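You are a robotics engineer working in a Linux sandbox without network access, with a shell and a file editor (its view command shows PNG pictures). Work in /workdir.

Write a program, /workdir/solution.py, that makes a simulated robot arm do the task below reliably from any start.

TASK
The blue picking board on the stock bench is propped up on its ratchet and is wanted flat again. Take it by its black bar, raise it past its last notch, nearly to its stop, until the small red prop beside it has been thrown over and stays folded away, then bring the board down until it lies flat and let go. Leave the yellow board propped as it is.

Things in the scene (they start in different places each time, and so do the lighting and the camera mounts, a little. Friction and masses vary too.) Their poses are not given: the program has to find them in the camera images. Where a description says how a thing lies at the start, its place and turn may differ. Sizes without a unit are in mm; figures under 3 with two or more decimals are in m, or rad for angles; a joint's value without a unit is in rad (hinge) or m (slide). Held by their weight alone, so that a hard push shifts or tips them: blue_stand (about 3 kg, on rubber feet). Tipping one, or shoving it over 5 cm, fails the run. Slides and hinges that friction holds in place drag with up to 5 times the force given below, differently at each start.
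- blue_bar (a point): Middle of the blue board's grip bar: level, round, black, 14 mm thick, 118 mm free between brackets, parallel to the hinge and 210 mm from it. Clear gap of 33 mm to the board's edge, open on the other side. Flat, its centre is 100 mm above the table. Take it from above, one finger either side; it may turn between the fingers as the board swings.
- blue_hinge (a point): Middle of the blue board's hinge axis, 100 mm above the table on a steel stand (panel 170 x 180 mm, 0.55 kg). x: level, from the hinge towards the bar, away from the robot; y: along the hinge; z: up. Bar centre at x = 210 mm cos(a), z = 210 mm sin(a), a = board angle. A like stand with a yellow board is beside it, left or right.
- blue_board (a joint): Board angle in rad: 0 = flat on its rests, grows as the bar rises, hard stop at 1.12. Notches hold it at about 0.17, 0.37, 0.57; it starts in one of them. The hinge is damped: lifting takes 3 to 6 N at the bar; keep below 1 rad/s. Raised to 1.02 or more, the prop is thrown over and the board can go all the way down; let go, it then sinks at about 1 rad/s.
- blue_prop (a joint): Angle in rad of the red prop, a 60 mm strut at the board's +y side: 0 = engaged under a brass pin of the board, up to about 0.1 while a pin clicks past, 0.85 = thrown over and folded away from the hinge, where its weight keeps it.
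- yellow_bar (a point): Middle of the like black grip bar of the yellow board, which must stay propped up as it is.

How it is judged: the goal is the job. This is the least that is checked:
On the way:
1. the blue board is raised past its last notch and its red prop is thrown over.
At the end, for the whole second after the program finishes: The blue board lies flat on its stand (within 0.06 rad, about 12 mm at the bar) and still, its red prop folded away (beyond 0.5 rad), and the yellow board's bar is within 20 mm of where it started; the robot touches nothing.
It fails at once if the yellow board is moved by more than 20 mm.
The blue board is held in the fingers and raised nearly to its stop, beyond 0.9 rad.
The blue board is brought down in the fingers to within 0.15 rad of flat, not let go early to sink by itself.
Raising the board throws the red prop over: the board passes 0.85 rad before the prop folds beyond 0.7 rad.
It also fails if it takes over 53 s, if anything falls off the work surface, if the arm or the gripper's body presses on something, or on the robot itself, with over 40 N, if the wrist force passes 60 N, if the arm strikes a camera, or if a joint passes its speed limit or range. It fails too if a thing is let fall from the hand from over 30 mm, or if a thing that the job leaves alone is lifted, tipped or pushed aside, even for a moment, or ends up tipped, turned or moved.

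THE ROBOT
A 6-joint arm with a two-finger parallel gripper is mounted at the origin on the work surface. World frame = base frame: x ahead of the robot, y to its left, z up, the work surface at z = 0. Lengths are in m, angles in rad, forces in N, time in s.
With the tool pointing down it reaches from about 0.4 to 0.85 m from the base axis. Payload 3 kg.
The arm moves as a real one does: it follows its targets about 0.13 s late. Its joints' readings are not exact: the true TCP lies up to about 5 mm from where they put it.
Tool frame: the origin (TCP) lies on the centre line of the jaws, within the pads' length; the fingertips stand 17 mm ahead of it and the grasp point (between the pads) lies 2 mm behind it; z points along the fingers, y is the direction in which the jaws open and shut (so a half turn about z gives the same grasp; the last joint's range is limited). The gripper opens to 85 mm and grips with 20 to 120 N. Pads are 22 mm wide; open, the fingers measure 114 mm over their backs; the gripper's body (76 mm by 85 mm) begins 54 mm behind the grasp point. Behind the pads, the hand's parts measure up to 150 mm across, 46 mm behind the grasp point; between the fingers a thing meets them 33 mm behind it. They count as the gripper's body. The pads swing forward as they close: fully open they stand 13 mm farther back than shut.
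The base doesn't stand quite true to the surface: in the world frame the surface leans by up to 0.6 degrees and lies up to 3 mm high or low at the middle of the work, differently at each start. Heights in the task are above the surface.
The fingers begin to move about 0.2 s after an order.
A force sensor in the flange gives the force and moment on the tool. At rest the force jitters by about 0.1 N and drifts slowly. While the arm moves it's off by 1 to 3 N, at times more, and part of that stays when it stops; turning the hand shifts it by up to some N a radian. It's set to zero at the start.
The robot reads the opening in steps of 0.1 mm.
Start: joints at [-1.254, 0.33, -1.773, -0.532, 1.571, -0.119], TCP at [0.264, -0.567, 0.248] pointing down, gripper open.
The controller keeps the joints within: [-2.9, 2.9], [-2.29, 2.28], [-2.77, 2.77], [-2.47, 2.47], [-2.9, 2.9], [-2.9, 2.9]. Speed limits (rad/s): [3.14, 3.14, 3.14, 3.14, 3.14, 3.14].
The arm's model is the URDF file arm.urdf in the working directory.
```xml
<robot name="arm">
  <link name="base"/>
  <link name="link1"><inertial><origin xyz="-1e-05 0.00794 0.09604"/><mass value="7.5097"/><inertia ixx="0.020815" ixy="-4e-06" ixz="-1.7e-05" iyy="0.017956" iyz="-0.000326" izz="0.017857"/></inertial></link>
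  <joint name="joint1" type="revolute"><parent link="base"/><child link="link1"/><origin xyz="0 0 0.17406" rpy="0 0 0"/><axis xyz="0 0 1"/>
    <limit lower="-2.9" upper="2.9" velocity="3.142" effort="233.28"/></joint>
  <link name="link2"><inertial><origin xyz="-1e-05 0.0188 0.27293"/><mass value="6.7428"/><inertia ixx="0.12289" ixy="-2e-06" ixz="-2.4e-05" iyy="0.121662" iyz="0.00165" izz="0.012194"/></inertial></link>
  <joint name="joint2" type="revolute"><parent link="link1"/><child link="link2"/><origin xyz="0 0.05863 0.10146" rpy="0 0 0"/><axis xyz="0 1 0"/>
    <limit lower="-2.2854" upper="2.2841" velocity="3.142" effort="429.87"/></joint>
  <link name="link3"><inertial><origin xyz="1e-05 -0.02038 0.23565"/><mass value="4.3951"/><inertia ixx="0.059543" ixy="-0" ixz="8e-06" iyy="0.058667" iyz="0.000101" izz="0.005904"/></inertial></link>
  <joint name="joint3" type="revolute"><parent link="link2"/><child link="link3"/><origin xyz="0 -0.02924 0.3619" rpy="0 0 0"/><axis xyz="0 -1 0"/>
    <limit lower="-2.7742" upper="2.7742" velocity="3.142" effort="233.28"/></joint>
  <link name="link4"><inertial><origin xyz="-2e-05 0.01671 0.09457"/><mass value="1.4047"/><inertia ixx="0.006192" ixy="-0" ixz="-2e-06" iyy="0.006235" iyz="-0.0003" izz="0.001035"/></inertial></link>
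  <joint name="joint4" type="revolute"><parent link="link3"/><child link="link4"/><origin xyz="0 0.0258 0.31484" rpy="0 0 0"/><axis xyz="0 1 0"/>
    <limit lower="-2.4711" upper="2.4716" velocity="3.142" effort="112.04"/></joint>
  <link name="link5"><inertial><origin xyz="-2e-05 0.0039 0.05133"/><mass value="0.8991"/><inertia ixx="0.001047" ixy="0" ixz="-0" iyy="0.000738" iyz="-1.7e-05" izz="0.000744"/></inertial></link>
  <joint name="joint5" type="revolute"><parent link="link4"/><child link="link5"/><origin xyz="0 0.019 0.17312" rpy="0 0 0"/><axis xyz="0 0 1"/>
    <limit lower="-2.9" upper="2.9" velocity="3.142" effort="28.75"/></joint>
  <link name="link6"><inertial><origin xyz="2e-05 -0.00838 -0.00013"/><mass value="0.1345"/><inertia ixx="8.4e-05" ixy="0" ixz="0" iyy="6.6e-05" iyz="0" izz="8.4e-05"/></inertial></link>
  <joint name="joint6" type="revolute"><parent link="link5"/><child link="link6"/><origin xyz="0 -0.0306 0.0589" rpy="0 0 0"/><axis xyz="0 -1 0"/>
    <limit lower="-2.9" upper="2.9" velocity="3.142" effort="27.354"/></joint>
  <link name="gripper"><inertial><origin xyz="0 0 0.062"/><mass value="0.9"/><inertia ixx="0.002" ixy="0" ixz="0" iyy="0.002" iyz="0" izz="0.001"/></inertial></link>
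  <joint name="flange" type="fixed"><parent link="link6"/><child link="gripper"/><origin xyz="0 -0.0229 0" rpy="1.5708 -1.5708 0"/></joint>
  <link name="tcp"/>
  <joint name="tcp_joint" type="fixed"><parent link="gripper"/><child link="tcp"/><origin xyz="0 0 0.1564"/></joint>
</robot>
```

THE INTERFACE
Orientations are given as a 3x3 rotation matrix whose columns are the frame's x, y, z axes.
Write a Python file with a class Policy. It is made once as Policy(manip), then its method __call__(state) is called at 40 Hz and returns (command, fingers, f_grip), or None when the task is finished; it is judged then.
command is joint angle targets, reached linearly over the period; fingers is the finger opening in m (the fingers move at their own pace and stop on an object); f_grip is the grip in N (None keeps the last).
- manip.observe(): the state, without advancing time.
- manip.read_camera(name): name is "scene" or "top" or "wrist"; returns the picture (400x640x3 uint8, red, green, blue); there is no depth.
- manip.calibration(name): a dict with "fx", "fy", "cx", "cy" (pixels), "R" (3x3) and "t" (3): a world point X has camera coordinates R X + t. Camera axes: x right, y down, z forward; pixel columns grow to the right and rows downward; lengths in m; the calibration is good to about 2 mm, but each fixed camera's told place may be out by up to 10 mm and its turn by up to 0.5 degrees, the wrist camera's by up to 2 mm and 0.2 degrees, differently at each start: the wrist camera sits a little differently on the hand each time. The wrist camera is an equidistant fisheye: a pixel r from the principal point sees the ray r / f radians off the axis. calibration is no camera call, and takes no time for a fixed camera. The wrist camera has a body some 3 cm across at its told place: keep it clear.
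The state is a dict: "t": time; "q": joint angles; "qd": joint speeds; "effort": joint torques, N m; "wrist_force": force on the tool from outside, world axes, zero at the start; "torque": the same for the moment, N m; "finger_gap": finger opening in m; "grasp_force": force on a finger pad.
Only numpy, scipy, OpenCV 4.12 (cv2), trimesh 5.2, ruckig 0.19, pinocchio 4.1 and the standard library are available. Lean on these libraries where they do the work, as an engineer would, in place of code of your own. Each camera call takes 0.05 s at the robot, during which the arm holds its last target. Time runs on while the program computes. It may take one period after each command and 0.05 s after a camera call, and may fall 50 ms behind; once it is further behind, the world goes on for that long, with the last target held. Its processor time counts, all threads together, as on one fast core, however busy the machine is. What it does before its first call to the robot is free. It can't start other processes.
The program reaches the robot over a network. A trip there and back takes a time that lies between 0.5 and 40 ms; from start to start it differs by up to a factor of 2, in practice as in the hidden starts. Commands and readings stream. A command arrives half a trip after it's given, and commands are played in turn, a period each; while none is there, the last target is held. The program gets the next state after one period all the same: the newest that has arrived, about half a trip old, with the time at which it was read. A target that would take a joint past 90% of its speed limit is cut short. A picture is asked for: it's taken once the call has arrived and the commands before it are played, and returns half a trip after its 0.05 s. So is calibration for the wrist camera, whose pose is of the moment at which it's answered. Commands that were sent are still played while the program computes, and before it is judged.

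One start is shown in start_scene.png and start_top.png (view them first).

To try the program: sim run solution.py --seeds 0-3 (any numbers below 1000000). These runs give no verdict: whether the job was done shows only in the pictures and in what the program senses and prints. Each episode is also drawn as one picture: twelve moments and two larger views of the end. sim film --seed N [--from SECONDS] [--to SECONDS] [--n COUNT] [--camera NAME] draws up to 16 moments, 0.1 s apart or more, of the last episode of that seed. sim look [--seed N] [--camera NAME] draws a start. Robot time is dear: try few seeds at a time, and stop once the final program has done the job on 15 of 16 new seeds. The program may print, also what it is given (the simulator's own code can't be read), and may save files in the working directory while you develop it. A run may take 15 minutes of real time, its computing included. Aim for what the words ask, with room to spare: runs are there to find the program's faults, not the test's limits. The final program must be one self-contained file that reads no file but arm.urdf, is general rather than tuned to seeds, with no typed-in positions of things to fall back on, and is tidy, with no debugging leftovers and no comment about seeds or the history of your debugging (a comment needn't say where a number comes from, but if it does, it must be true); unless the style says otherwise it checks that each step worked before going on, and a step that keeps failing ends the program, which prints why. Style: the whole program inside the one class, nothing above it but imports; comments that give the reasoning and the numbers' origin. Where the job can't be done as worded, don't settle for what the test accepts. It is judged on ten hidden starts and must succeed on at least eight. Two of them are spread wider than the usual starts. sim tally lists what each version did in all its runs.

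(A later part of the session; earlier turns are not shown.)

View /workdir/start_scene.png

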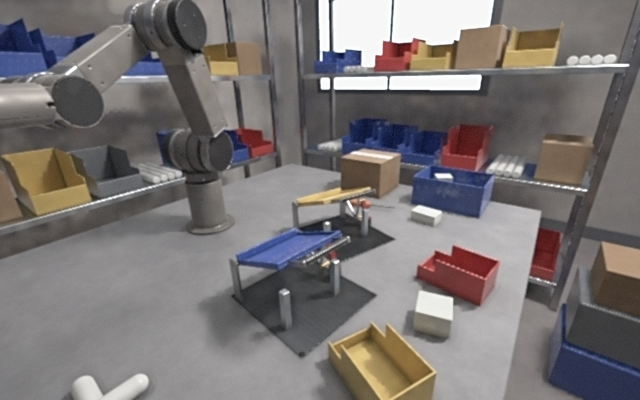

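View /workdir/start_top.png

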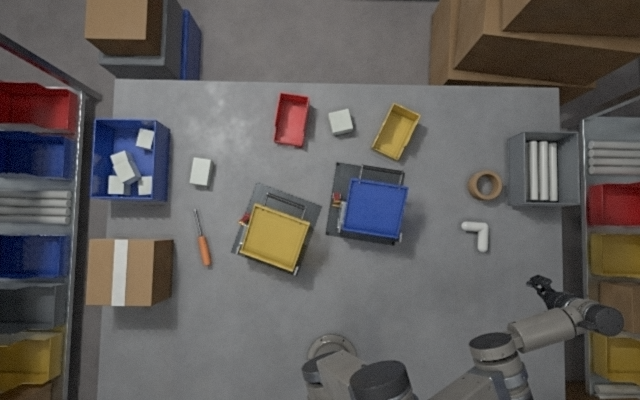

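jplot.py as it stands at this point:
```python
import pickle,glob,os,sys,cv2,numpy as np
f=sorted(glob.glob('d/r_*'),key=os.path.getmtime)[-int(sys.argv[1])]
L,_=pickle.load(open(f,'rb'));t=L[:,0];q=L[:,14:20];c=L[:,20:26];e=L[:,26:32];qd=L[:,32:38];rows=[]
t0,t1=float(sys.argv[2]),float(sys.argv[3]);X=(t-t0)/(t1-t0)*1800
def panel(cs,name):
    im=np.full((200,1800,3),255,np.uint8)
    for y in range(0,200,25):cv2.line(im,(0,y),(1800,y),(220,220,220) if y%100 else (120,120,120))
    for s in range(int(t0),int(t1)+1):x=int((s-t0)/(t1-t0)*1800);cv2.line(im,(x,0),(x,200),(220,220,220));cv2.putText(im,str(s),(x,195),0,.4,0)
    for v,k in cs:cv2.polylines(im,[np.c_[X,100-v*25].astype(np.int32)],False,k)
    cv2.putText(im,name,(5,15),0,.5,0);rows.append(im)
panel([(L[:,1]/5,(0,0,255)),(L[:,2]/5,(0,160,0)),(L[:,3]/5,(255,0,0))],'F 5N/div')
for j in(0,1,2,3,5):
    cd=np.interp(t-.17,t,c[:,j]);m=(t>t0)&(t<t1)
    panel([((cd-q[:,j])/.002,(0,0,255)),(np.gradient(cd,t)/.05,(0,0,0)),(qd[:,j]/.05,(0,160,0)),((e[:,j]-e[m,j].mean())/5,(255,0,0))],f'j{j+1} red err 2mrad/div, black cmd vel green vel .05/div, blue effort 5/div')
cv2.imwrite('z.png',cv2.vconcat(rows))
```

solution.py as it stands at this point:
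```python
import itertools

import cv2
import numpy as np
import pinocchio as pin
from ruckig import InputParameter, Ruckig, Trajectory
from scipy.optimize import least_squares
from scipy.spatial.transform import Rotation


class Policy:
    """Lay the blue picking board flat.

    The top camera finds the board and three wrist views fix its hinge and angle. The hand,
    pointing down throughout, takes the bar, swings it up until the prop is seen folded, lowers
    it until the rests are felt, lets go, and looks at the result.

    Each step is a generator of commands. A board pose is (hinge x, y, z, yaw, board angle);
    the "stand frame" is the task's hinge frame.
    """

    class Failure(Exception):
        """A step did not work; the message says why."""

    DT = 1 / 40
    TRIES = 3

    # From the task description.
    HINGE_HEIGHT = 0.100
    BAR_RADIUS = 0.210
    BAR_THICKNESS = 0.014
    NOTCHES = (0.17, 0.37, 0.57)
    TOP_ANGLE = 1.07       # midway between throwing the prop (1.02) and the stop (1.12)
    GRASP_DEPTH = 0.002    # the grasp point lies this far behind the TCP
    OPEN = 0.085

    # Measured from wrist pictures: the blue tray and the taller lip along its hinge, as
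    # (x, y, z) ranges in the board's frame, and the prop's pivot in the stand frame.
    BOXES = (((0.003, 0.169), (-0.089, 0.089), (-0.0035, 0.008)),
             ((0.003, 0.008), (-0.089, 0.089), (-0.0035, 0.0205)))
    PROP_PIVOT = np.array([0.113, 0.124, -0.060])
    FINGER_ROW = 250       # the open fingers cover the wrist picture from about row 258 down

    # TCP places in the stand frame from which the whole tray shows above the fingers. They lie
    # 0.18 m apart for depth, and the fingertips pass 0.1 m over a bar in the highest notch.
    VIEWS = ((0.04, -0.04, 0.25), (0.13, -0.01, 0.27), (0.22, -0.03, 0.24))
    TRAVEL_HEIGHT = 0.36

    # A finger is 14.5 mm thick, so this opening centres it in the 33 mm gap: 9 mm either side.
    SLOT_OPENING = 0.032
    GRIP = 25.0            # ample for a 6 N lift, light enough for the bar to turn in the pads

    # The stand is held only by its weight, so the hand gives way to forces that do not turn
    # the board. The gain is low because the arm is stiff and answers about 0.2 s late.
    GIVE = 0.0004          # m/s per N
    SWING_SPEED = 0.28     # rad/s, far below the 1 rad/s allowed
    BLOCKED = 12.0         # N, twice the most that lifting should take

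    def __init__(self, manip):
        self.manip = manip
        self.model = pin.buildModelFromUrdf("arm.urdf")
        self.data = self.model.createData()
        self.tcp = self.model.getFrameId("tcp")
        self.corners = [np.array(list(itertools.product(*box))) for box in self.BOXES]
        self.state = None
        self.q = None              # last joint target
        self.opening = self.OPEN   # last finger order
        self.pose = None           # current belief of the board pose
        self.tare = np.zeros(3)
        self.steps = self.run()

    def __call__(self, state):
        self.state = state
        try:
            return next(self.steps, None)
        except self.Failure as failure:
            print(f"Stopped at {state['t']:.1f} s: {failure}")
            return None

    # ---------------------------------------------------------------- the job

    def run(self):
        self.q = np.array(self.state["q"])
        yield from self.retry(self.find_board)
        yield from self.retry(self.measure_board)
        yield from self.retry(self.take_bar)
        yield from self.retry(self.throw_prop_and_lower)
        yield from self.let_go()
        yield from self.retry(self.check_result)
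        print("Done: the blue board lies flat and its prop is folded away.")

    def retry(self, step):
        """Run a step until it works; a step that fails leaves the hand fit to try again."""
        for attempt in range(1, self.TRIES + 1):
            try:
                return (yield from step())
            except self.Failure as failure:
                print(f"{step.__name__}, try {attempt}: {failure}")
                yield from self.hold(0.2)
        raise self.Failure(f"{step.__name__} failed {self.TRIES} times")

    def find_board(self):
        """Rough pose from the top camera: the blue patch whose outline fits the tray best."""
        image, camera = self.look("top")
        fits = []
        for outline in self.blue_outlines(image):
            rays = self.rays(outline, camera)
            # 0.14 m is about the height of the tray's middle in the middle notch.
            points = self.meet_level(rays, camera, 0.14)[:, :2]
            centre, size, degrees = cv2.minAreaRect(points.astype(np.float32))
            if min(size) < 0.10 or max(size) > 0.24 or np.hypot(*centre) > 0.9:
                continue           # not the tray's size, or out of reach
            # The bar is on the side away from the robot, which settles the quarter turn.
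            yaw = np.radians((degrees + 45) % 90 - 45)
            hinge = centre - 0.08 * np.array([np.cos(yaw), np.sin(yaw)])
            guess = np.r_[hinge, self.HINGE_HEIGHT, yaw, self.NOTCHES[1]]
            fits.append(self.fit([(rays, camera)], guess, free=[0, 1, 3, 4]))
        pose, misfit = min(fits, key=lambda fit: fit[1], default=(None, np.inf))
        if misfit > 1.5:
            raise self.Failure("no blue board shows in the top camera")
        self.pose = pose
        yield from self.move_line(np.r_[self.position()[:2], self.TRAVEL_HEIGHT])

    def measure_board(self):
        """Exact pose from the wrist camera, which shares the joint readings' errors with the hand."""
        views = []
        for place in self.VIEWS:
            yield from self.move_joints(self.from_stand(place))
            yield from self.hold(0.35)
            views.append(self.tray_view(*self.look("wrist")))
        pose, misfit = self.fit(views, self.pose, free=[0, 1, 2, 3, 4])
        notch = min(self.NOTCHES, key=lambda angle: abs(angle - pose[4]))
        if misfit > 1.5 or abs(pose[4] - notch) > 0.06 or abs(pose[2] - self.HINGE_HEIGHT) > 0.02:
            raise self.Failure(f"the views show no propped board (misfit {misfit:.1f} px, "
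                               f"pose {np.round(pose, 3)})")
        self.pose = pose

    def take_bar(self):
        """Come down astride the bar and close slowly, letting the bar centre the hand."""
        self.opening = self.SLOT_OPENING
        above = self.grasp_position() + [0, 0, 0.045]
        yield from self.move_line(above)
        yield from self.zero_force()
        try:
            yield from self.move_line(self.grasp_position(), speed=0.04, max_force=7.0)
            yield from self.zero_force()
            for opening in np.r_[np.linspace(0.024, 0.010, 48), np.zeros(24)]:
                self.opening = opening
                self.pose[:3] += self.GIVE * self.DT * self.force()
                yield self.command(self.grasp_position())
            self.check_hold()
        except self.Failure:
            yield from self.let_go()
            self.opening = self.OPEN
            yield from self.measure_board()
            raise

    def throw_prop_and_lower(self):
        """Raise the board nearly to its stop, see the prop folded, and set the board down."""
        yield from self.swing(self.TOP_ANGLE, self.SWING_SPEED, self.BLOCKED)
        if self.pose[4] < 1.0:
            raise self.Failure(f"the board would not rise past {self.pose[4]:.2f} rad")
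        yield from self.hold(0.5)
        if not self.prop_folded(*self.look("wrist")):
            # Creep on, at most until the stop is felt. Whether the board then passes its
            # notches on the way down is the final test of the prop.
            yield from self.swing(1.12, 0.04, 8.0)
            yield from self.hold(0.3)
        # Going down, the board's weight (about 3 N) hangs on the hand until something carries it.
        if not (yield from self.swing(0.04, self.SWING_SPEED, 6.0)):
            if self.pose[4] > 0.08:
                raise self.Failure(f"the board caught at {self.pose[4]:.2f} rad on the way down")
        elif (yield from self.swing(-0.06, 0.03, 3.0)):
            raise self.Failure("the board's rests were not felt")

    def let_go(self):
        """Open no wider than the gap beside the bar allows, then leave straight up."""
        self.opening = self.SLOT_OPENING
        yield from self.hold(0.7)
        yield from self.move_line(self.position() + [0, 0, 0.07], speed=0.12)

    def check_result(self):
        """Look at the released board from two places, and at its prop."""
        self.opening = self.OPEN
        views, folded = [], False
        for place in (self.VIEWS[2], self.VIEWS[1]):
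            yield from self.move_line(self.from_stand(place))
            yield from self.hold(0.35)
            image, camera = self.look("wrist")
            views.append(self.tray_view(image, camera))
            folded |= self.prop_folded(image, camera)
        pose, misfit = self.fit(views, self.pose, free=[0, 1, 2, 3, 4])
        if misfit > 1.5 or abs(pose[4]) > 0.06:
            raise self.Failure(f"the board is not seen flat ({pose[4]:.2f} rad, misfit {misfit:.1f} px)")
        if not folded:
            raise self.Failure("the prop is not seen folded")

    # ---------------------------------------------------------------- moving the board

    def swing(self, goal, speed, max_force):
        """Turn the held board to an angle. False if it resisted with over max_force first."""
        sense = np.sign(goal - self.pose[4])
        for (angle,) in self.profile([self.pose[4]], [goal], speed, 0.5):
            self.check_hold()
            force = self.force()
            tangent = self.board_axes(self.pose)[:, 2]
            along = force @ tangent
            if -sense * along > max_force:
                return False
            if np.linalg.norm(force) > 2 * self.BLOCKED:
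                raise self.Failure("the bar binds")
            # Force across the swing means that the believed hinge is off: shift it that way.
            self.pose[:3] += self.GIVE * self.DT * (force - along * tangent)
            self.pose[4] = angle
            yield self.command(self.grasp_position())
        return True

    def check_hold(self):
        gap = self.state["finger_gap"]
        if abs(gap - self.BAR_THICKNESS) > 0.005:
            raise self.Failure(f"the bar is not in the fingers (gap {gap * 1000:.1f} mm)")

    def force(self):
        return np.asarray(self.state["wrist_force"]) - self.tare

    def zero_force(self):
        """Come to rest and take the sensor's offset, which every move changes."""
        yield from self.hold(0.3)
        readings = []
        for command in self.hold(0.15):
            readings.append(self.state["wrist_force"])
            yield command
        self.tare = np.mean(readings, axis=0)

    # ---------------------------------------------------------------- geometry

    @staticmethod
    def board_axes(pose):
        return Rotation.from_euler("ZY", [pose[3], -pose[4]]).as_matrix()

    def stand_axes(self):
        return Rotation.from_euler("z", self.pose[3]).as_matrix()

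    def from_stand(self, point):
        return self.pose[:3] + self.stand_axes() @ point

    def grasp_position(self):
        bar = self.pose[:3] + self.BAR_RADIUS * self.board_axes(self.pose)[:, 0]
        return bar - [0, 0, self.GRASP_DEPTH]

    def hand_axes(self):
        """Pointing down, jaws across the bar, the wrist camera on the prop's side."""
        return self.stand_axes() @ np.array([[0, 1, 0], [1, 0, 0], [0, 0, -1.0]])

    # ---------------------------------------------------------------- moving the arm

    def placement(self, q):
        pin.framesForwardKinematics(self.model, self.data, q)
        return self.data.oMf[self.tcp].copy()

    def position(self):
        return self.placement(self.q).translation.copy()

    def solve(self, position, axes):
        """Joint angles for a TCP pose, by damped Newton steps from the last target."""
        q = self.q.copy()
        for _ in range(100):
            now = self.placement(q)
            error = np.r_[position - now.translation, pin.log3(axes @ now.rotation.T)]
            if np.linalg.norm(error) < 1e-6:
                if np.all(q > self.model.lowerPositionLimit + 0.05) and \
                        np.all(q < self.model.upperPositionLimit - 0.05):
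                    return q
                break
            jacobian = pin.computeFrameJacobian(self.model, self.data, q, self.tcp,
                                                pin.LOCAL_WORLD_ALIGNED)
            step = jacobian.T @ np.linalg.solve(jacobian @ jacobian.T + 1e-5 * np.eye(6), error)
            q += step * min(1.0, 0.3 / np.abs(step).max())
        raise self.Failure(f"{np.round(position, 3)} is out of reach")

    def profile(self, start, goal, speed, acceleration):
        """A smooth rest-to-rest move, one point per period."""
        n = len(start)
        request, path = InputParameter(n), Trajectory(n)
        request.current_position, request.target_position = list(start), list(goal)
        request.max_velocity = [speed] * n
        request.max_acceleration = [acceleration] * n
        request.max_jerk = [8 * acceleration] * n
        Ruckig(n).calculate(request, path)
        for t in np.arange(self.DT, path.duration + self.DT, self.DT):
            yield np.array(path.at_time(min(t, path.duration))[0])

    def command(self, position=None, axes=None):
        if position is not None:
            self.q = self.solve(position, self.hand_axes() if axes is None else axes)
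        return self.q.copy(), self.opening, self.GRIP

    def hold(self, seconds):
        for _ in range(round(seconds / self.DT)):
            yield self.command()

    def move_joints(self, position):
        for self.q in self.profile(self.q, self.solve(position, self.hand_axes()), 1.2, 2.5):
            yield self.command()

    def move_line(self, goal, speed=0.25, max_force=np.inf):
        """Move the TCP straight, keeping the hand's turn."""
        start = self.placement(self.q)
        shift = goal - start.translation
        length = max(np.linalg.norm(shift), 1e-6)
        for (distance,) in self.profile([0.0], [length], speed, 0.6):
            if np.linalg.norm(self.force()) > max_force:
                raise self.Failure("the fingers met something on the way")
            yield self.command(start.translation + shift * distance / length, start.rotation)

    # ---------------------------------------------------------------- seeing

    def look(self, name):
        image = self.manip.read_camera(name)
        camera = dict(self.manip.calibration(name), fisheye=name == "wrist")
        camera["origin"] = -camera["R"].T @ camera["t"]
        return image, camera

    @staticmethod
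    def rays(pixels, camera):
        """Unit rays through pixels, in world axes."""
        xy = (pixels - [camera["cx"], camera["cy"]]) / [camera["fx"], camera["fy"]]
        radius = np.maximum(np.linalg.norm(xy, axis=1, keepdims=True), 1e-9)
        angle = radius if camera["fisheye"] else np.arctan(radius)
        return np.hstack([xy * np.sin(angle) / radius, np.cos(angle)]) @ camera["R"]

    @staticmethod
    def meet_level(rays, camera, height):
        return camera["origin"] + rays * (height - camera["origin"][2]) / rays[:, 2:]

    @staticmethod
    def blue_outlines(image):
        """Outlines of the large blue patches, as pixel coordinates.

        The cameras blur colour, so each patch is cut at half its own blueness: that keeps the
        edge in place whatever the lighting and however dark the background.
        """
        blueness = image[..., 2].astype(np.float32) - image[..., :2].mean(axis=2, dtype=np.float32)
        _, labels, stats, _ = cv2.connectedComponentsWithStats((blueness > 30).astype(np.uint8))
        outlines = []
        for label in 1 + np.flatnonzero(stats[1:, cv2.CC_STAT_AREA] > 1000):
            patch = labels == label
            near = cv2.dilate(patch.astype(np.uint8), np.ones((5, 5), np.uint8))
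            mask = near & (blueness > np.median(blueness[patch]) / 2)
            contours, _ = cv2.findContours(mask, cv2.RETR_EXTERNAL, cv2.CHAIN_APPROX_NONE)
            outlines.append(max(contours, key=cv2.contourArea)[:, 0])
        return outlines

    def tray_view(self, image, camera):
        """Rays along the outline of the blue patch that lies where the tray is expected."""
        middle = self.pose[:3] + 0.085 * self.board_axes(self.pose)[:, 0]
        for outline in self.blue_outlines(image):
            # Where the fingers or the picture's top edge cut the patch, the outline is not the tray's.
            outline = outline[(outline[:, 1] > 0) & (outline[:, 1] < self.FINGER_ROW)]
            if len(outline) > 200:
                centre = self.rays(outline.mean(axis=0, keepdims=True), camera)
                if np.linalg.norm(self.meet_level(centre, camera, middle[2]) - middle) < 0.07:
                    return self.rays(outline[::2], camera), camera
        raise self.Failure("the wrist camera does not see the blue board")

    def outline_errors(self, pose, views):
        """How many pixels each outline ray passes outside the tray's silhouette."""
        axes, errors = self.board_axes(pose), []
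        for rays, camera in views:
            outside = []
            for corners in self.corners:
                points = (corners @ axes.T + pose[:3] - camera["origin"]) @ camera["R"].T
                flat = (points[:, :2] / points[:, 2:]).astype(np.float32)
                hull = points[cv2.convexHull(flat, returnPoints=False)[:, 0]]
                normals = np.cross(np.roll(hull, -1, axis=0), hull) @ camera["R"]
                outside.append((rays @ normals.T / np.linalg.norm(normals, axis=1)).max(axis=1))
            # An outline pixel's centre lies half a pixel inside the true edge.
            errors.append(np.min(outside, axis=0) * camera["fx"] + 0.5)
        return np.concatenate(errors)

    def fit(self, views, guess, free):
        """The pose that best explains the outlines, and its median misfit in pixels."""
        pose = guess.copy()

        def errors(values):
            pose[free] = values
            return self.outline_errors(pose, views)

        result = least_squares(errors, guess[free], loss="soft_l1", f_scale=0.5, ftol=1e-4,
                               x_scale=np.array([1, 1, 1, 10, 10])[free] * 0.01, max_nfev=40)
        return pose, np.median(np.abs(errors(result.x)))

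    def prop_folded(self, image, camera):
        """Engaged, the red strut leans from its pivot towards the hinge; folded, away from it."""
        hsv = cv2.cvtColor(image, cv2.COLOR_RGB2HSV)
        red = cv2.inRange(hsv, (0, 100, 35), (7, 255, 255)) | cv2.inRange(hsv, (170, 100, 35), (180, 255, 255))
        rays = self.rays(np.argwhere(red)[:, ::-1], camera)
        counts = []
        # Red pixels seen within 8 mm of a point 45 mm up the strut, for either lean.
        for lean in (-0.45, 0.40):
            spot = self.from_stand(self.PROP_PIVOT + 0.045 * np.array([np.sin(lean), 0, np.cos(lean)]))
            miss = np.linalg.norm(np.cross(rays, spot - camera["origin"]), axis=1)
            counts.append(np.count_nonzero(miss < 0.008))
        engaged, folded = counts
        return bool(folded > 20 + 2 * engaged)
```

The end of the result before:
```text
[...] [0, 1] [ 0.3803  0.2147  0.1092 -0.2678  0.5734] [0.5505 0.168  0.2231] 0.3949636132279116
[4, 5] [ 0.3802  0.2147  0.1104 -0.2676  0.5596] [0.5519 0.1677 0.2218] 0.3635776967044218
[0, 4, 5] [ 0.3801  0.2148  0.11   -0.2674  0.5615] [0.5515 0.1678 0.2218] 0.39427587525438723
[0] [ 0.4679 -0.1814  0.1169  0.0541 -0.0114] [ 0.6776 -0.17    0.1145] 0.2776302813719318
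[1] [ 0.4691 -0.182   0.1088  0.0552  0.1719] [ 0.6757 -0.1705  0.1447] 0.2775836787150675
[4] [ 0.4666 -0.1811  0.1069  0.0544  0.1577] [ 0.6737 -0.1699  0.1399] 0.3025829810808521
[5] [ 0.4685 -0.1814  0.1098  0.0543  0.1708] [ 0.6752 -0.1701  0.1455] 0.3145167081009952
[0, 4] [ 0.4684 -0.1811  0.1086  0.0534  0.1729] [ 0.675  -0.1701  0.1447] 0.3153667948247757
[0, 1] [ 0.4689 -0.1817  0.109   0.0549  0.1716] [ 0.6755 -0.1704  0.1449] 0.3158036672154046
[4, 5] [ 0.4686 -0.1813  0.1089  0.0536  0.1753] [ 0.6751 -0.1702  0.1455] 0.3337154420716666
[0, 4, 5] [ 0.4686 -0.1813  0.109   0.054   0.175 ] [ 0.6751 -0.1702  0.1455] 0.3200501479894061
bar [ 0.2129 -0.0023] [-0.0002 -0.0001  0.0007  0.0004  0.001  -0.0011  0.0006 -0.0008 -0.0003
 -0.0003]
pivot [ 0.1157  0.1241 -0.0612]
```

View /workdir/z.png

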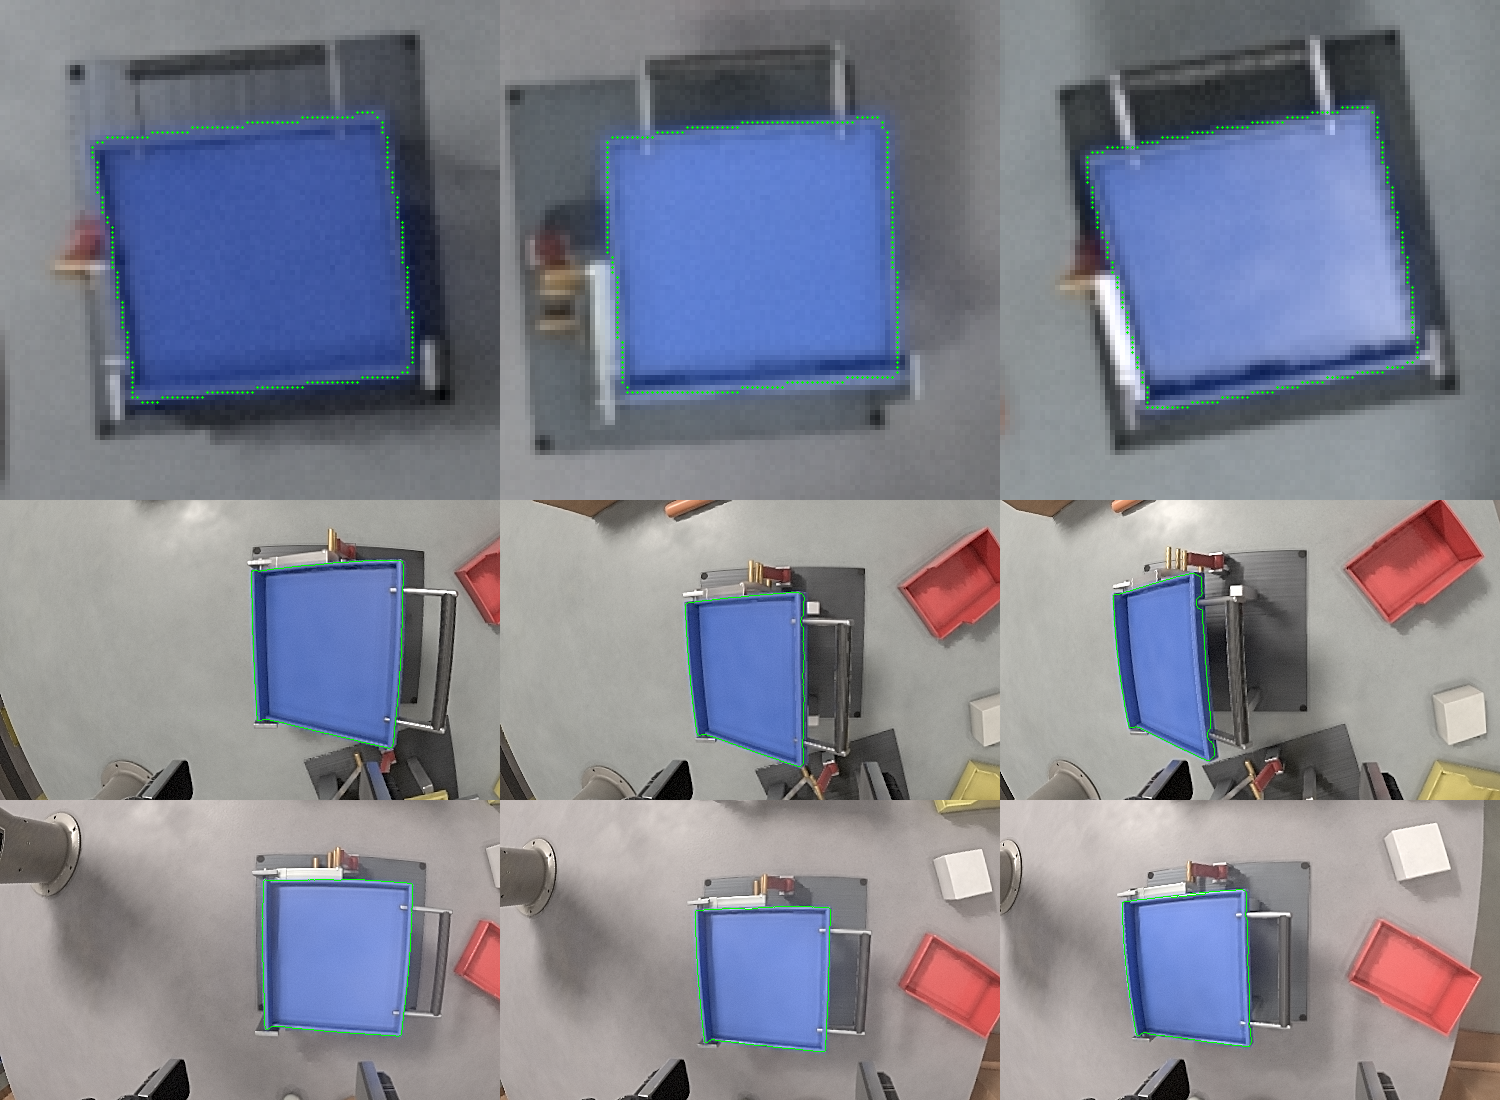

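```bash
cd /workdir; python - <<'E'
s=open('solution.py').read()
s=s.replace("((0.003, 0.169), (-0.089, 0.089), (-0.0035, 0.008))","((0.002, 0.1675), (-0.089, 0.089), (-0.002, 0.008))").replace("((0.003, 0.008), (-0.089, 0.089), (-0.0035, 0.0205))","((0.002, 0.007), (-0.089, 0.089), (-0.002, 0.020))")
s=s.replace("GRASP_DEPTH = 0.002","GRASP_DEPTH = 0.008").replace("GRIP = 25.0","GRIP = 20.0")
open('solution.py','w').write(s)
E
cat solution.py devtail.py > dev.py; sim run dev.py --seeds 2;python jplot.py 1 5 24
```

View /workdir/z.png

```text
seed 2: ran (17.28 s)
  peaks (forces smoothed over 0.04 s; joint_speed as a share of its limit): {'wrist_N': 24.97, 'joint_speed': 0.38}
  printed:
    fit 0.0 [0.3822 0.2598 0.1    0.1205 0.3211] 0.58 px 0.03s
    fit 5.8 [0.3749 0.2589 0.1071 0.1062 0.3654] 0.32 px 0.07s
    swing t=14.3 1.07 True a=1.070 dh [-0.9 -1.6  0. ] F(r,y,t) min [-9.8 -4.  -6.1] max [3.7 0.9 8.7]
    folded True; throw_prop_and_lower, try 1: the bar binds
    throw_prop_and_lower, try 2: the bar binds
    throw_prop_and_lower, try 3: the bar binds
    Stopped at 16.0 s: throw_prop_and_lower failed 3 times
    0.375_0.259
seed 2 drawn, picture: /workdir/pics/film_7_2.png
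1 run
```

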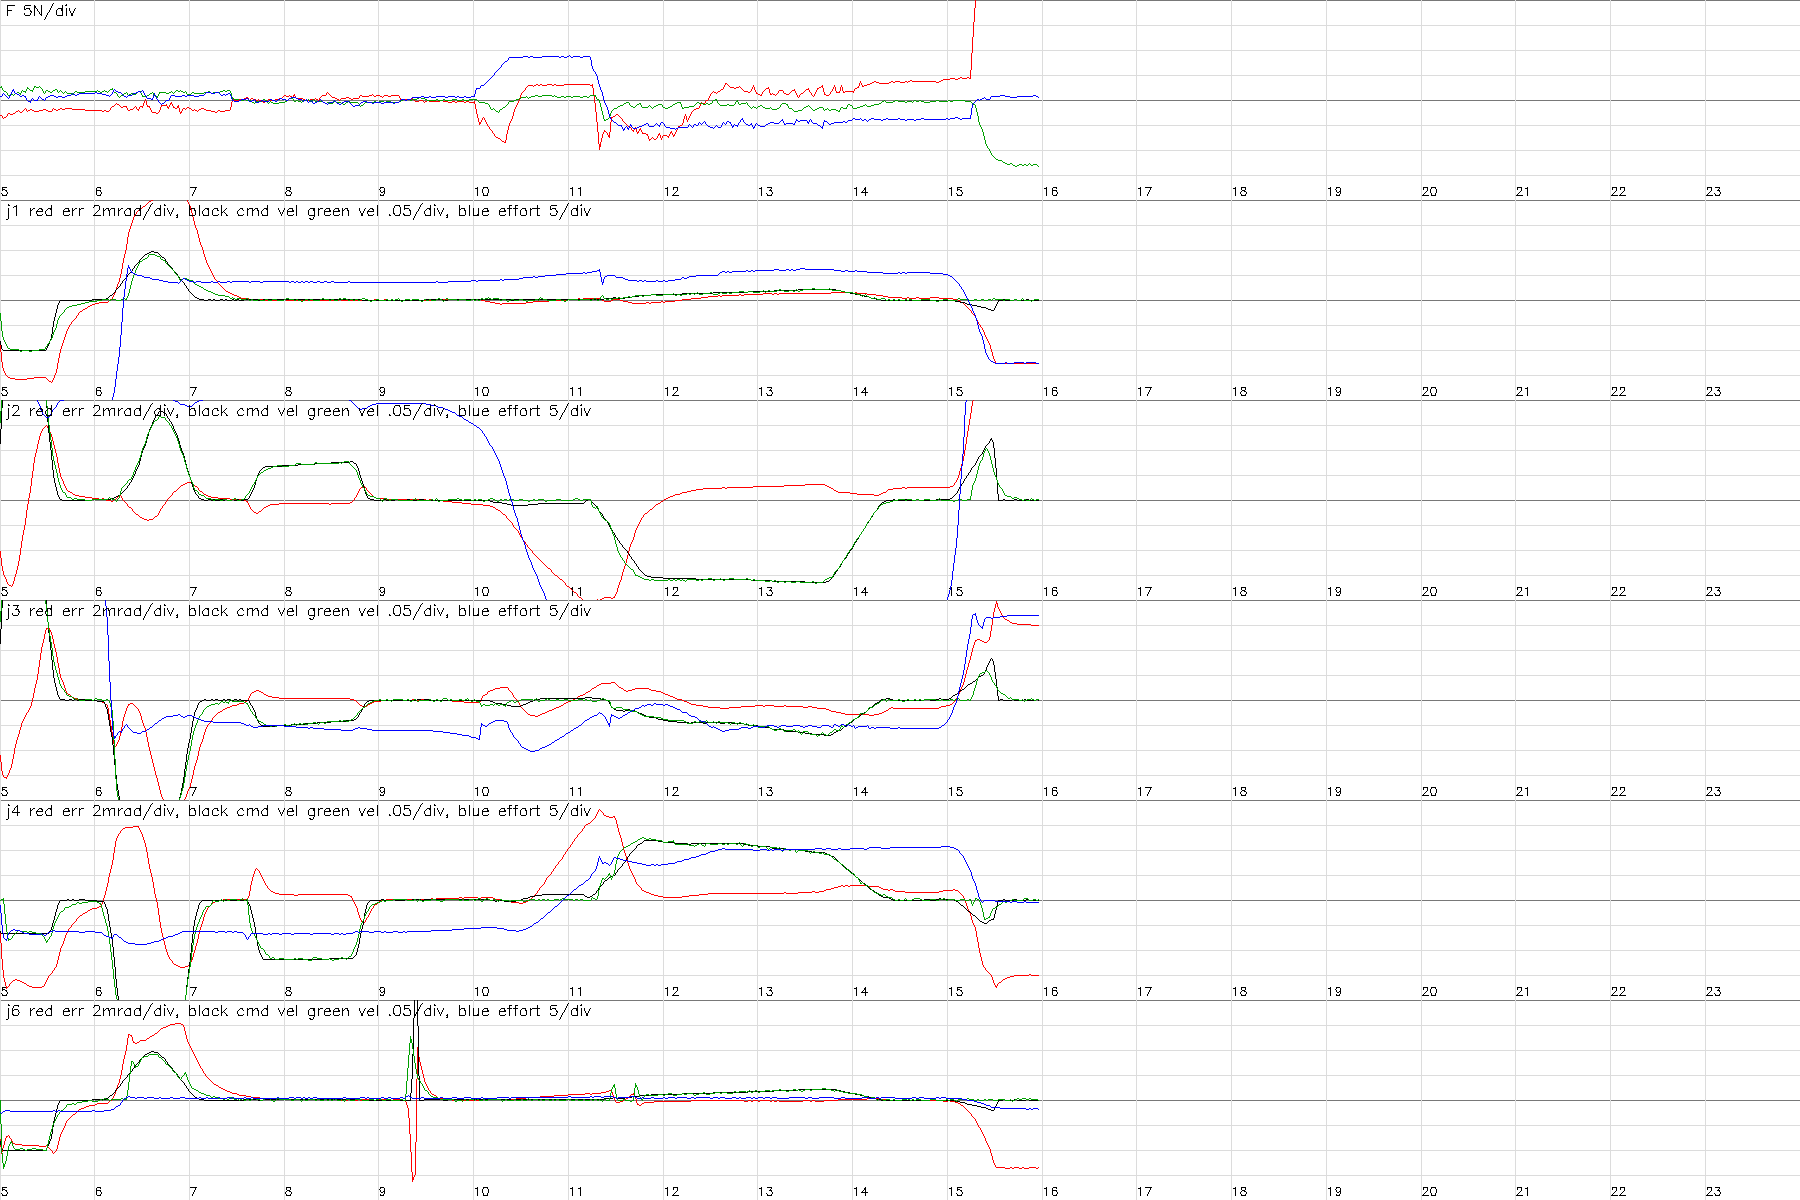

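```bash
cd /workdir; cat > probe2.py <<'E'
import numpy as np,pickle,time
class Policy:
    def __init__(s,m):s.L=[];s.g=s.run()
    def run(s):
        q=np.array(s.st['q'])
        for v,T in[(.03,.7),(0,.3),(-.03,1.),(0,.3),(.01,2.),(0,.3),(-.1,.6),(0,.3),(.1,.6),(0,.4),(-.4,.025),(0,.7),(.24,.025),(0,.5),(.24,.025),(0,.6)]:
            for i in range(round(T*40)):
                q=q+v/40;yield q
    def __call__(s,st):
        s.st=st;q=next(s.g,None)
        if q is None:pickle.dump(np.array(s.L),open('d/id_%d.pkl'%time.time(),'wb'));return
        s.L.append(np.r_[st['t'],q,st['q'],st['effort']]);return q,.085,None
E
sim run probe2.py --seeds 3;sim run probe2.py --seeds 4; cat > idplot.py <<'E'
import pickle,glob,cv2,numpy as np,pinocchio as pin
M=pin.buildModelFromUrdf('arm.urdf');D=M.createData();rows=[]
for j in range(6):
    im=np.full((240,1800,3),255,np.uint8)
    for y in range(0,240,20):cv2.line(im,(0,y),(1800,y),(220,220,220) if y!=120 else (120,120,120))
    for k,f in enumerate(sorted(glob.glob('d/id_*'))):
        L=pickle.load(open(f,'rb'));t=L[:,0];c=L[:,1+j];q=L[:,7+j];e=L[:,13+j]-np.array([pin.computeGeneralizedGravity(M,D,x)[j] for x in L[:,7:13]])
        for v,col in[((c-c[0])/.008,(0,0,0)),((q-c[0])/.008,(0,160,0)),((np.interp(t-.17,t,c)-q)/.002,(0,0,255)),(e/[5,8,4,3,1,1][j],(255,0,0))]:
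            cv2.polylines(im,[np.c_[t*200,120-v*20].astype(np.int32)],False,tuple(min(255,x+130*k) for x in col))
    rows.append(im)
cv2.imwrite('z.png',cv2.vconcat(rows))
E
python idplot.py
```

View /workdir/z.png

```text
seed 3: ran (9.7 s)
  peaks (forces smoothed over 0.04 s; joint_speed as a share of its limit): {'wrist_N': 1.06, 'joint_speed': 0.04}
seed 3 drawn, picture: /workdir/pics/film_8_3.png
1 run
seed 4: ran (9.69 s)
  peaks (forces smoothed over 0.04 s; joint_speed as a share of its limit): {'wrist_N': 0.96, 'joint_speed': 0.04}
seed 4 drawn, picture: /workdir/pics/film_9_4.png
1 run
```

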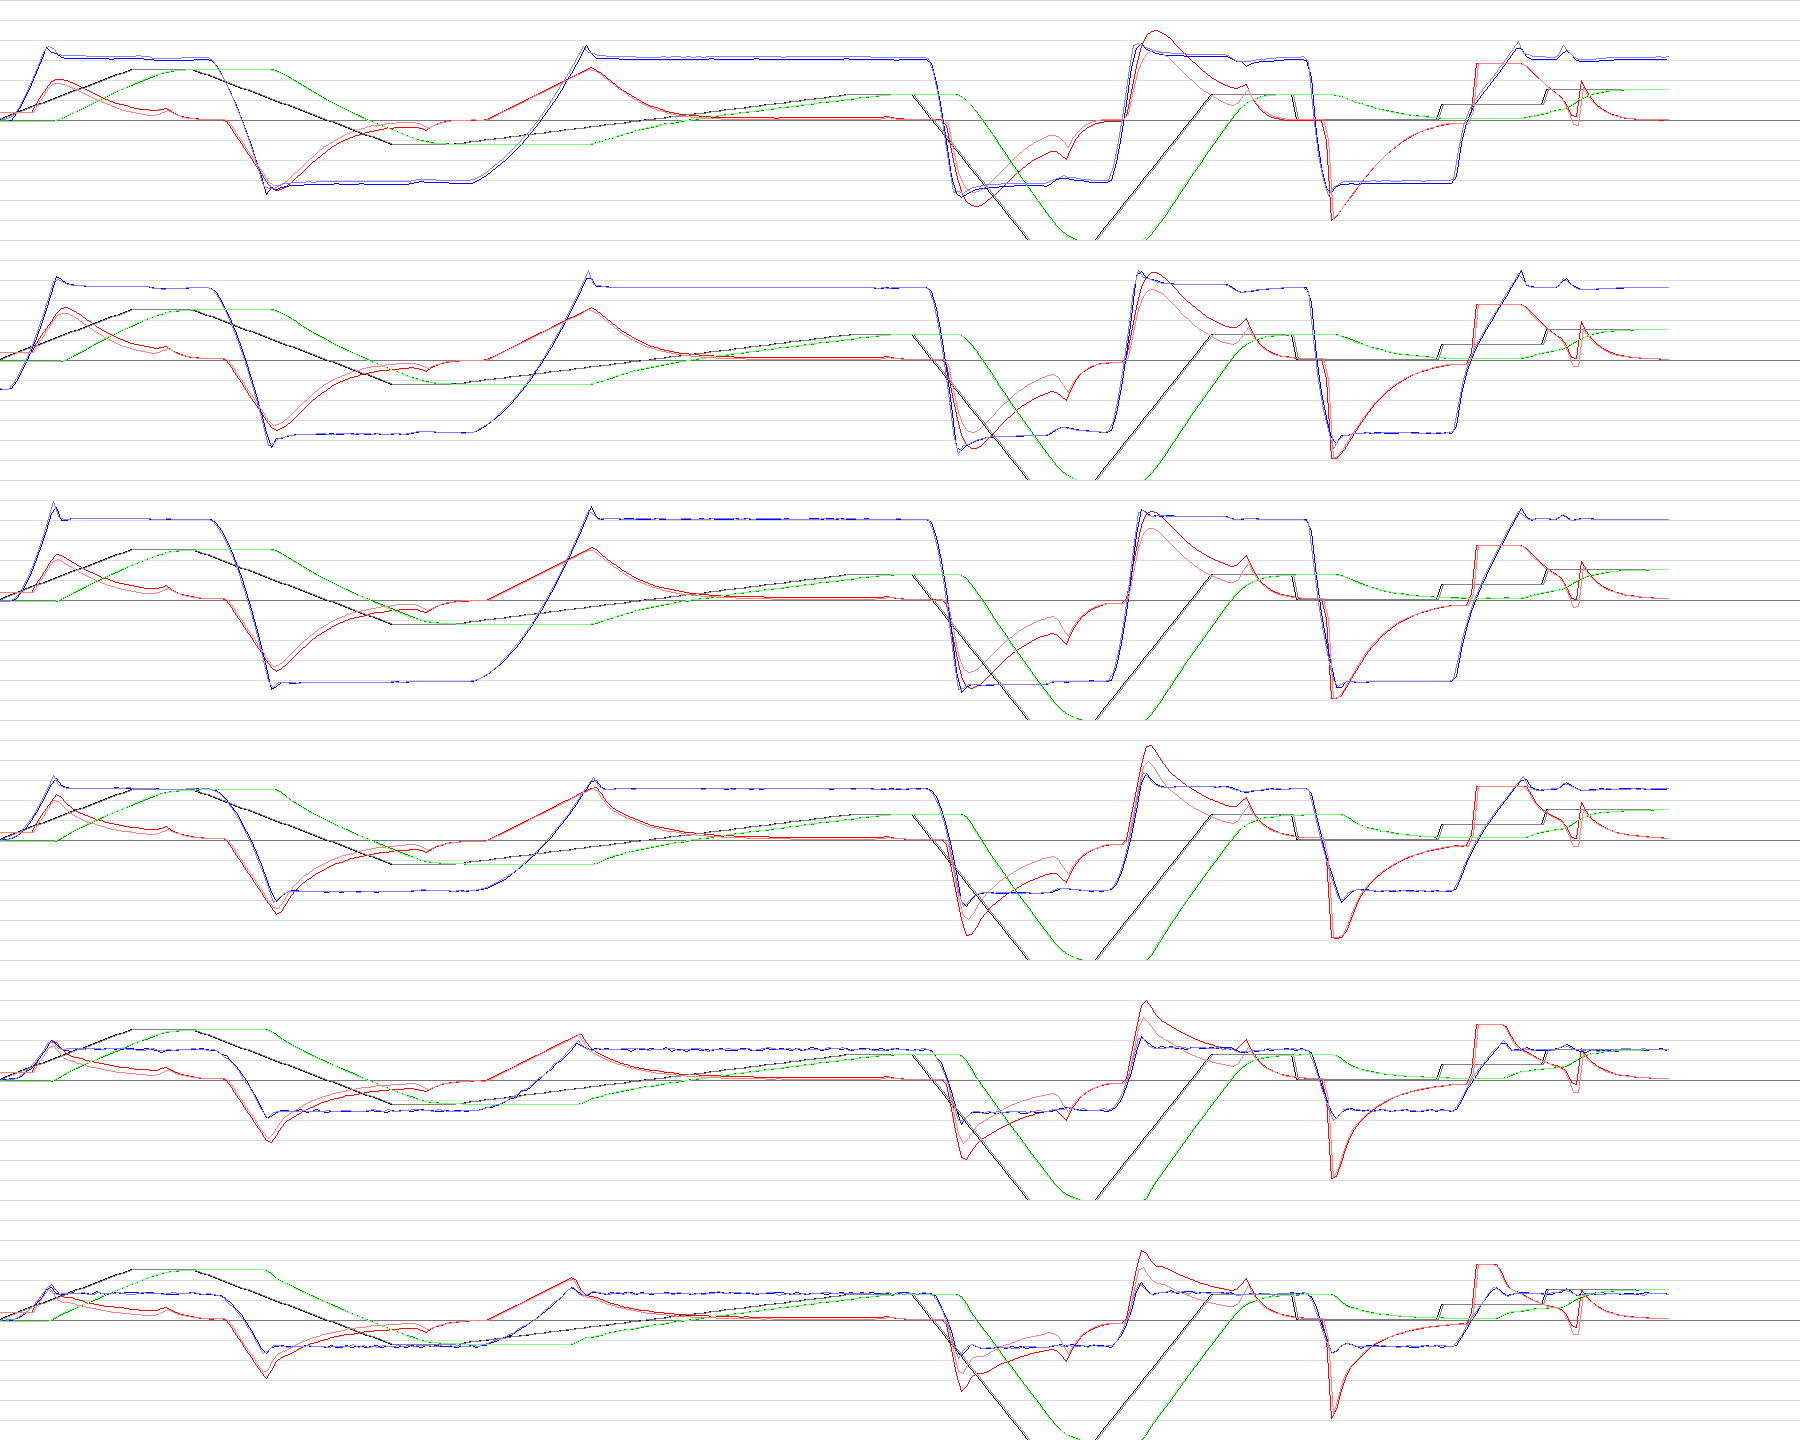

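```bash
cd /workdir; cat > id2.py <<'E'
import pickle,glob,numpy as np,pinocchio as pin
M=pin.buildModelFromUrdf('arm.urdf');D=M.createData()
for f in sorted(glob.glob('d/id_*')):
  L=pickle.load(open(f,'rb'));t=L[:,0]
  for j in range(6):
    c=L[:,1+j];q=L[:,7+j];e=L[:,13+j]-np.array([pin.computeGeneralizedGravity(M,D,x)[j] for x in L[:,7:13]])
    F=(e[(t>3.5)&(t<4.2)].mean()-e[(t>1.7)&(t<2.0)].mean())/2
    m=(t>2.62)&(t<2.82);p=np.polyfit(t[m],e[m],2);ki=2*p[0]/.01
    m=(t>7.36)&(t<7.46);ki2=np.polyfit(t[m],e[m],1)[0]/np.mean(c[m]-q[m])
    m=(t>6.85)&(t<7.1);tau=-1/np.polyfit(t[m],np.log(abs(c-q)[m]),1)[0]
    print(j+1,'F %.2f peak %.2f ki %.0f %.0f tau %.3f kp~%.0f D %.1f'%(F,e[(t>2.7)&(t<3.2)].max()-e[(t>3.5)&(t<4.2)].mean(),ki,ki2,tau,ki2*tau,2e3*F/ki2/tau))
L,_=pickle.load(open('d/r_0.375_0.259.pkl','rb'));np.set_printoptions(precision=1,suppress=True,linewidth=200)
t=L[:,0];cd=np.array([np.interp(t-.17,t,L[:,20+j]) for j in range(6)]).T
for i in np.flatnonzero(((t>9.9)&(t<11.8))|(t>14.4))[::3]:
    print('%.2f'%t[i],L[i,1:4],(cd[i]-L[i,14:20])*1e3,L[i,26:32]-pin.computeGeneralizedGravity(M,D,L[i,14:20]))
E
python id2.py
```

```text
1 F 15.62 peak 3.36 ki 13836 11568 tau 0.175 kp~2021 D 15.5
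2 F 29.31 peak 3.57 ki 23326 25434 tau 0.176 kp~4489 D 13.1
3 F 16.33 peak 2.52 ki 13084 16203 tau 0.189 kp~3069 D 10.6
4 F 7.72 peak 1.16 ki 7565 8963 tau 0.211 kp~1887 D 8.2
5 F 1.55 peak 0.31 ki 524 2377 tau 0.210 kp~499 D 6.2
6 F 1.34 peak 0.31 ki 1666 2537 tau 0.213 kp~542 D 4.9
1 F 15.61 peak 2.64 ki 14426 11726 tau 0.170 kp~1989 D 15.7
2 F 29.32 peak 6.57 ki 25192 26053 tau 0.173 kp~4517 D 13.0
3 F 16.32 peak 1.72 ki 13299 16631 tau 0.191 kp~3177 D 10.3
4 F 7.72 peak 1.63 ki 6886 9109 tau 0.210 kp~1911 D 8.1
5 F 1.54 peak 0.44 ki 1149 2455 tau 0.212 kp~520 D 5.9
6 F 1.32 peak 0.29 ki 644 2549 tau 0.218 kp~555 D 4.8
9.91 [-0.4 -0.1  0.7] [ 0.  -0.3 -0.2  0.2 -0.  -0. ] [ 15.3  26.1 -17.2  -7.1  -0.1   1.3]
9.98 [-0.5  0.1  0.7] [ 0.  -0.3 -0.2  0.2 -0.  -0. ] [ 15.4  25.2 -17.5  -7.   -0.    1.3]
10.06 [-5.  -0.4  2.3] [ 0.  -0.4 -0.2  0.1 -0.  -0. ] [ 15.5  24.2 -17.9  -6.9  -0.1   1.3]
10.13 [-4.4 -0.7  3.4] [-0.1 -0.4  0.5  0.2 -0.   0. ] [ 15.6  22.4 -15.3  -6.8  -0.1   1.3]
10.21 [-6.8 -1.7  4.9] [-0.2 -0.6  0.9  0.1 -0.   0. ] [ 15.6  19.9 -14.3  -6.8  -0.1   1.3]
10.28 [-8.  -1.9  6.6] [-0.3 -1.   1.   0.  -0.   0.1] [ 15.7  16.8 -14.2  -7.   -0.    1.3]
10.36 [-6.3 -0.9  7.9] [-0.3 -1.5  1.  -0.1 -0.1  0.1] [ 15.7  12.6 -14.6  -7.3  -0.1   1.3]
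10.43 [-2.  -0.1  8.6] [-0.3 -2.2  0.2 -0.2 -0.1  0.1] [ 15.8   7.5 -17.5  -7.5  -0.1   1.4]
10.51 [1.3 0.5 8.6] [-0.3 -3.  -0.6 -0.3 -0.   0.1] [ 15.9   2.7 -19.2  -7.4  -0.1   1.4]
10.58 [2.9 0.4 8.5] [-0.2 -3.8 -1.1 -0.  -0.   0.2] [ 16.2  -1.5 -20.1  -6.8  -0.1   1.4]
10.66 [3.1 0.9 8.5] [-0.2 -4.5 -1.3  0.5 -0.   0.2] [ 16.2  -5.1 -20.2  -5.9  -0.1   1.4]
10.73 [3.  0.9 8.7] [-0.1 -5.1 -1.1  1.2 -0.   0.3] [ 16.4  -8.5 -19.6  -4.7  -0.1   1.5]
10.81 [3.1 1.  8.6] [-0.1 -5.6 -0.9  2.  -0.   0.3] [ 16.5 -11.7 -18.8  -3.6  -0.1   1.4]
10.88 [2.8 0.6 8.6] [-0.1 -6.1 -0.6  2.8 -0.   0.3] [ 16.6 -15.  -18.   -2.3  -0.1   1.5]
10.96 [3.1 0.6 8.5] [-0.  -6.6 -0.3  3.6 -0.   0.4] [ 16.8 -18.3 -17.   -1.   -0.1   1.5]
11.03 [3.2 0.5 8.5] [ 0.  -7.2 -0.   4.4 -0.   0.4] [ 16.9 -21.6 -16.1   0.2  -0.1   1.5]
11.11 [3.1 0.8 8.7] [ 0.1 -7.7  0.3  5.2 -0.   0.5] [ 17.  -24.1 -15.2   1.5  -0.1   1.5]
11.18 [3.2 0.6 8.6] [ 0.1 -8.2  0.5  6.  -0.   0.5] [ 17.  -25.6 -14.1   2.4  -0.1   1.5]
11.26 [3.1 0.9 6.2] [ 0.1 -8.2  0.9  6.4 -0.   0.5] [ 17.3 -26.9 -13.4   4.   -0.1   1.5]
11.33 [-9.8 -0.1  2.9] [ 0.2 -8.   1.3  7.3 -0.1  0.5] [ 17.8 -33.9 -12.5   7.5  -0.1   1.6]
11.41 [-6.7 -3.9 -1.5] [-0.1 -7.8  1.3  6.7  0.1  0.7] [ 16.5 -34.4 -14.3   6.   -0.1   1.6]
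11.48 [-3.3 -1.7 -4.4] [ 0.  -7.8  1.4  6.7  0.   0.1] [ 16.5 -37.4 -13.3   7.2  -0.1   1.4]
11.56 [-3.7 -1.1 -5.1] [-0.  -6.3  0.9  4.8  0.  -0.1] [ 16.  -36.2 -13.6   6.8  -0.    1.4]
11.63 [-5.4 -0.5 -5.8] [-0.2 -4.3  0.8  2.8  0.   0.2] [ 15.6 -36.6 -12.9   6.5  -0.1   1.5]
11.71 [-5.4 -1.4 -5.6] [-0.2 -2.6  0.9  1.6  0.   0.2] [ 15.5 -37.3 -12.2   6.2  -0.1   1.5]
11.78 [-6.8 -1.5 -5.1] [-0.3 -1.4  0.9  0.8  0.  -0.3] [ 15.3 -37.4 -11.7   5.9  -0.1   1.4]
14.46 [ 3.8 -0.2 -3.9] [ 0.2  0.9 -0.6  0.7  0.1 -0. ] [ 17.  -26.9 -19.    9.2   0.    1.3]
14.53 [ 3.5 -0.3 -3.9] [ 0.2  1.  -0.6  0.6  0.1 -0. ] [ 17.1 -26.9 -19.    9.2  -0.    1.3]
14.61 [ 3.8 -0.4 -3.9] [ 0.2  1.  -0.6  0.6  0.1 -0.1] [ 17.  -26.9 -18.9   9.3  -0.    1.3]
14.68 [ 3.6 -0.4 -4. ] [ 0.2  1.  -0.6  0.6  0.1 -0. ] [ 17.1 -26.9 -19.    9.3   0.    1.3]
14.76 [ 3.6 -0.5 -3.9] [ 0.2  1.  -0.7  0.6  0.1 -0.1] [ 17.  -26.9 -19.    9.3   0.    1.3]
14.92 [ 3.6 -0.3 -3.9] [ 0.1  1.  -0.6  0.7  0.1 -0. ] [ 17.  -27.  -18.8   9.3   0.    1.3]
14.99 [ 4.2 -0.3 -3.8] [ 0.1  1.  -0.5  0.7  0.1 -0.1] [ 16.6 -25.4 -17.7   9.4   0.    1.3]
15.07 [ 4.4 -0.1 -3.7] [ 0.1  1.2 -0.2  0.8  0.1 -0.1] [ 15.8 -18.1 -15.1   9.2   0.    1.3]
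15.14 [ 4.5 -0.2 -4. ] [-0.2  2.4  0.7  0.5  0.1 -0.4] [ 14.2  -1.9 -10.2   8.    0.    1.2]
15.22 [ 4.4 -0.4 -3.7] [-0.6  5.3  2.5 -0.6  0.1 -0.9] [11.7 24.1 -2.6  5.6 -0.   0.9]
15.29 [22.4 -1.1 -0.2] [-1.3  8.7  4.8 -2.3  0.2 -1.6] [ 8.4 39.   3.9  2.   0.1  0.6]
15.37 [23.4 -5.9  0.2] [-2.3 10.2  4.7 -5.   0.8 -2.6] [ 4.1 40.2  1.1 -1.8  0.4  0.2]
15.44 [21.6 -9.9  0.2] [-3.5 10.8  4.9 -5.8  2.7 -3.8] [-0.3 35.6  3.2 -1.3  1.2 -0.2]
15.52 [ 21.5 -11.8   0.7] [-5.1 14.5  7.9 -7.   4.  -5.4] [-1.  35.   3.3 -1.5  1.5 -0.7]
15.59 [ 21.  -12.6   0.8] [-5.1 12.4  6.6 -6.3  4.5 -5.4] [-1.1 35.7  3.5 -1.6  1.7 -0.8]
15.67 [ 21.  -12.8   0.5] [-5.1 11.7  6.2 -6.1  4.6 -5.4] [-1.  36.   3.6 -1.7  1.7 -0.8]
15.74 [ 20.7 -13.    0.6] [-5.1 11.5  6.1 -6.   4.7 -5.4] [-0.9 36.1  3.7 -1.7  1.7 -0.8]
15.82 [ 20.7 -13.    0.6] [-5.1 11.4  6.  -6.   4.7 -5.4] [-1.  36.1  3.7 -1.6  1.6 -0.8]
15.89 [ 20.6 -13.1   0.7] [-5.1 11.3  6.  -6.   4.7 -5.4] [-0.9 36.1  3.8 -1.7  1.7 -0.9]
15.97 [ 20.6 -13.2   0.5] [-5.1 11.3  6.  -6.   4.7 -5.4] [-1.  36.2  3.7 -1.7  1.7 -0.9]
```

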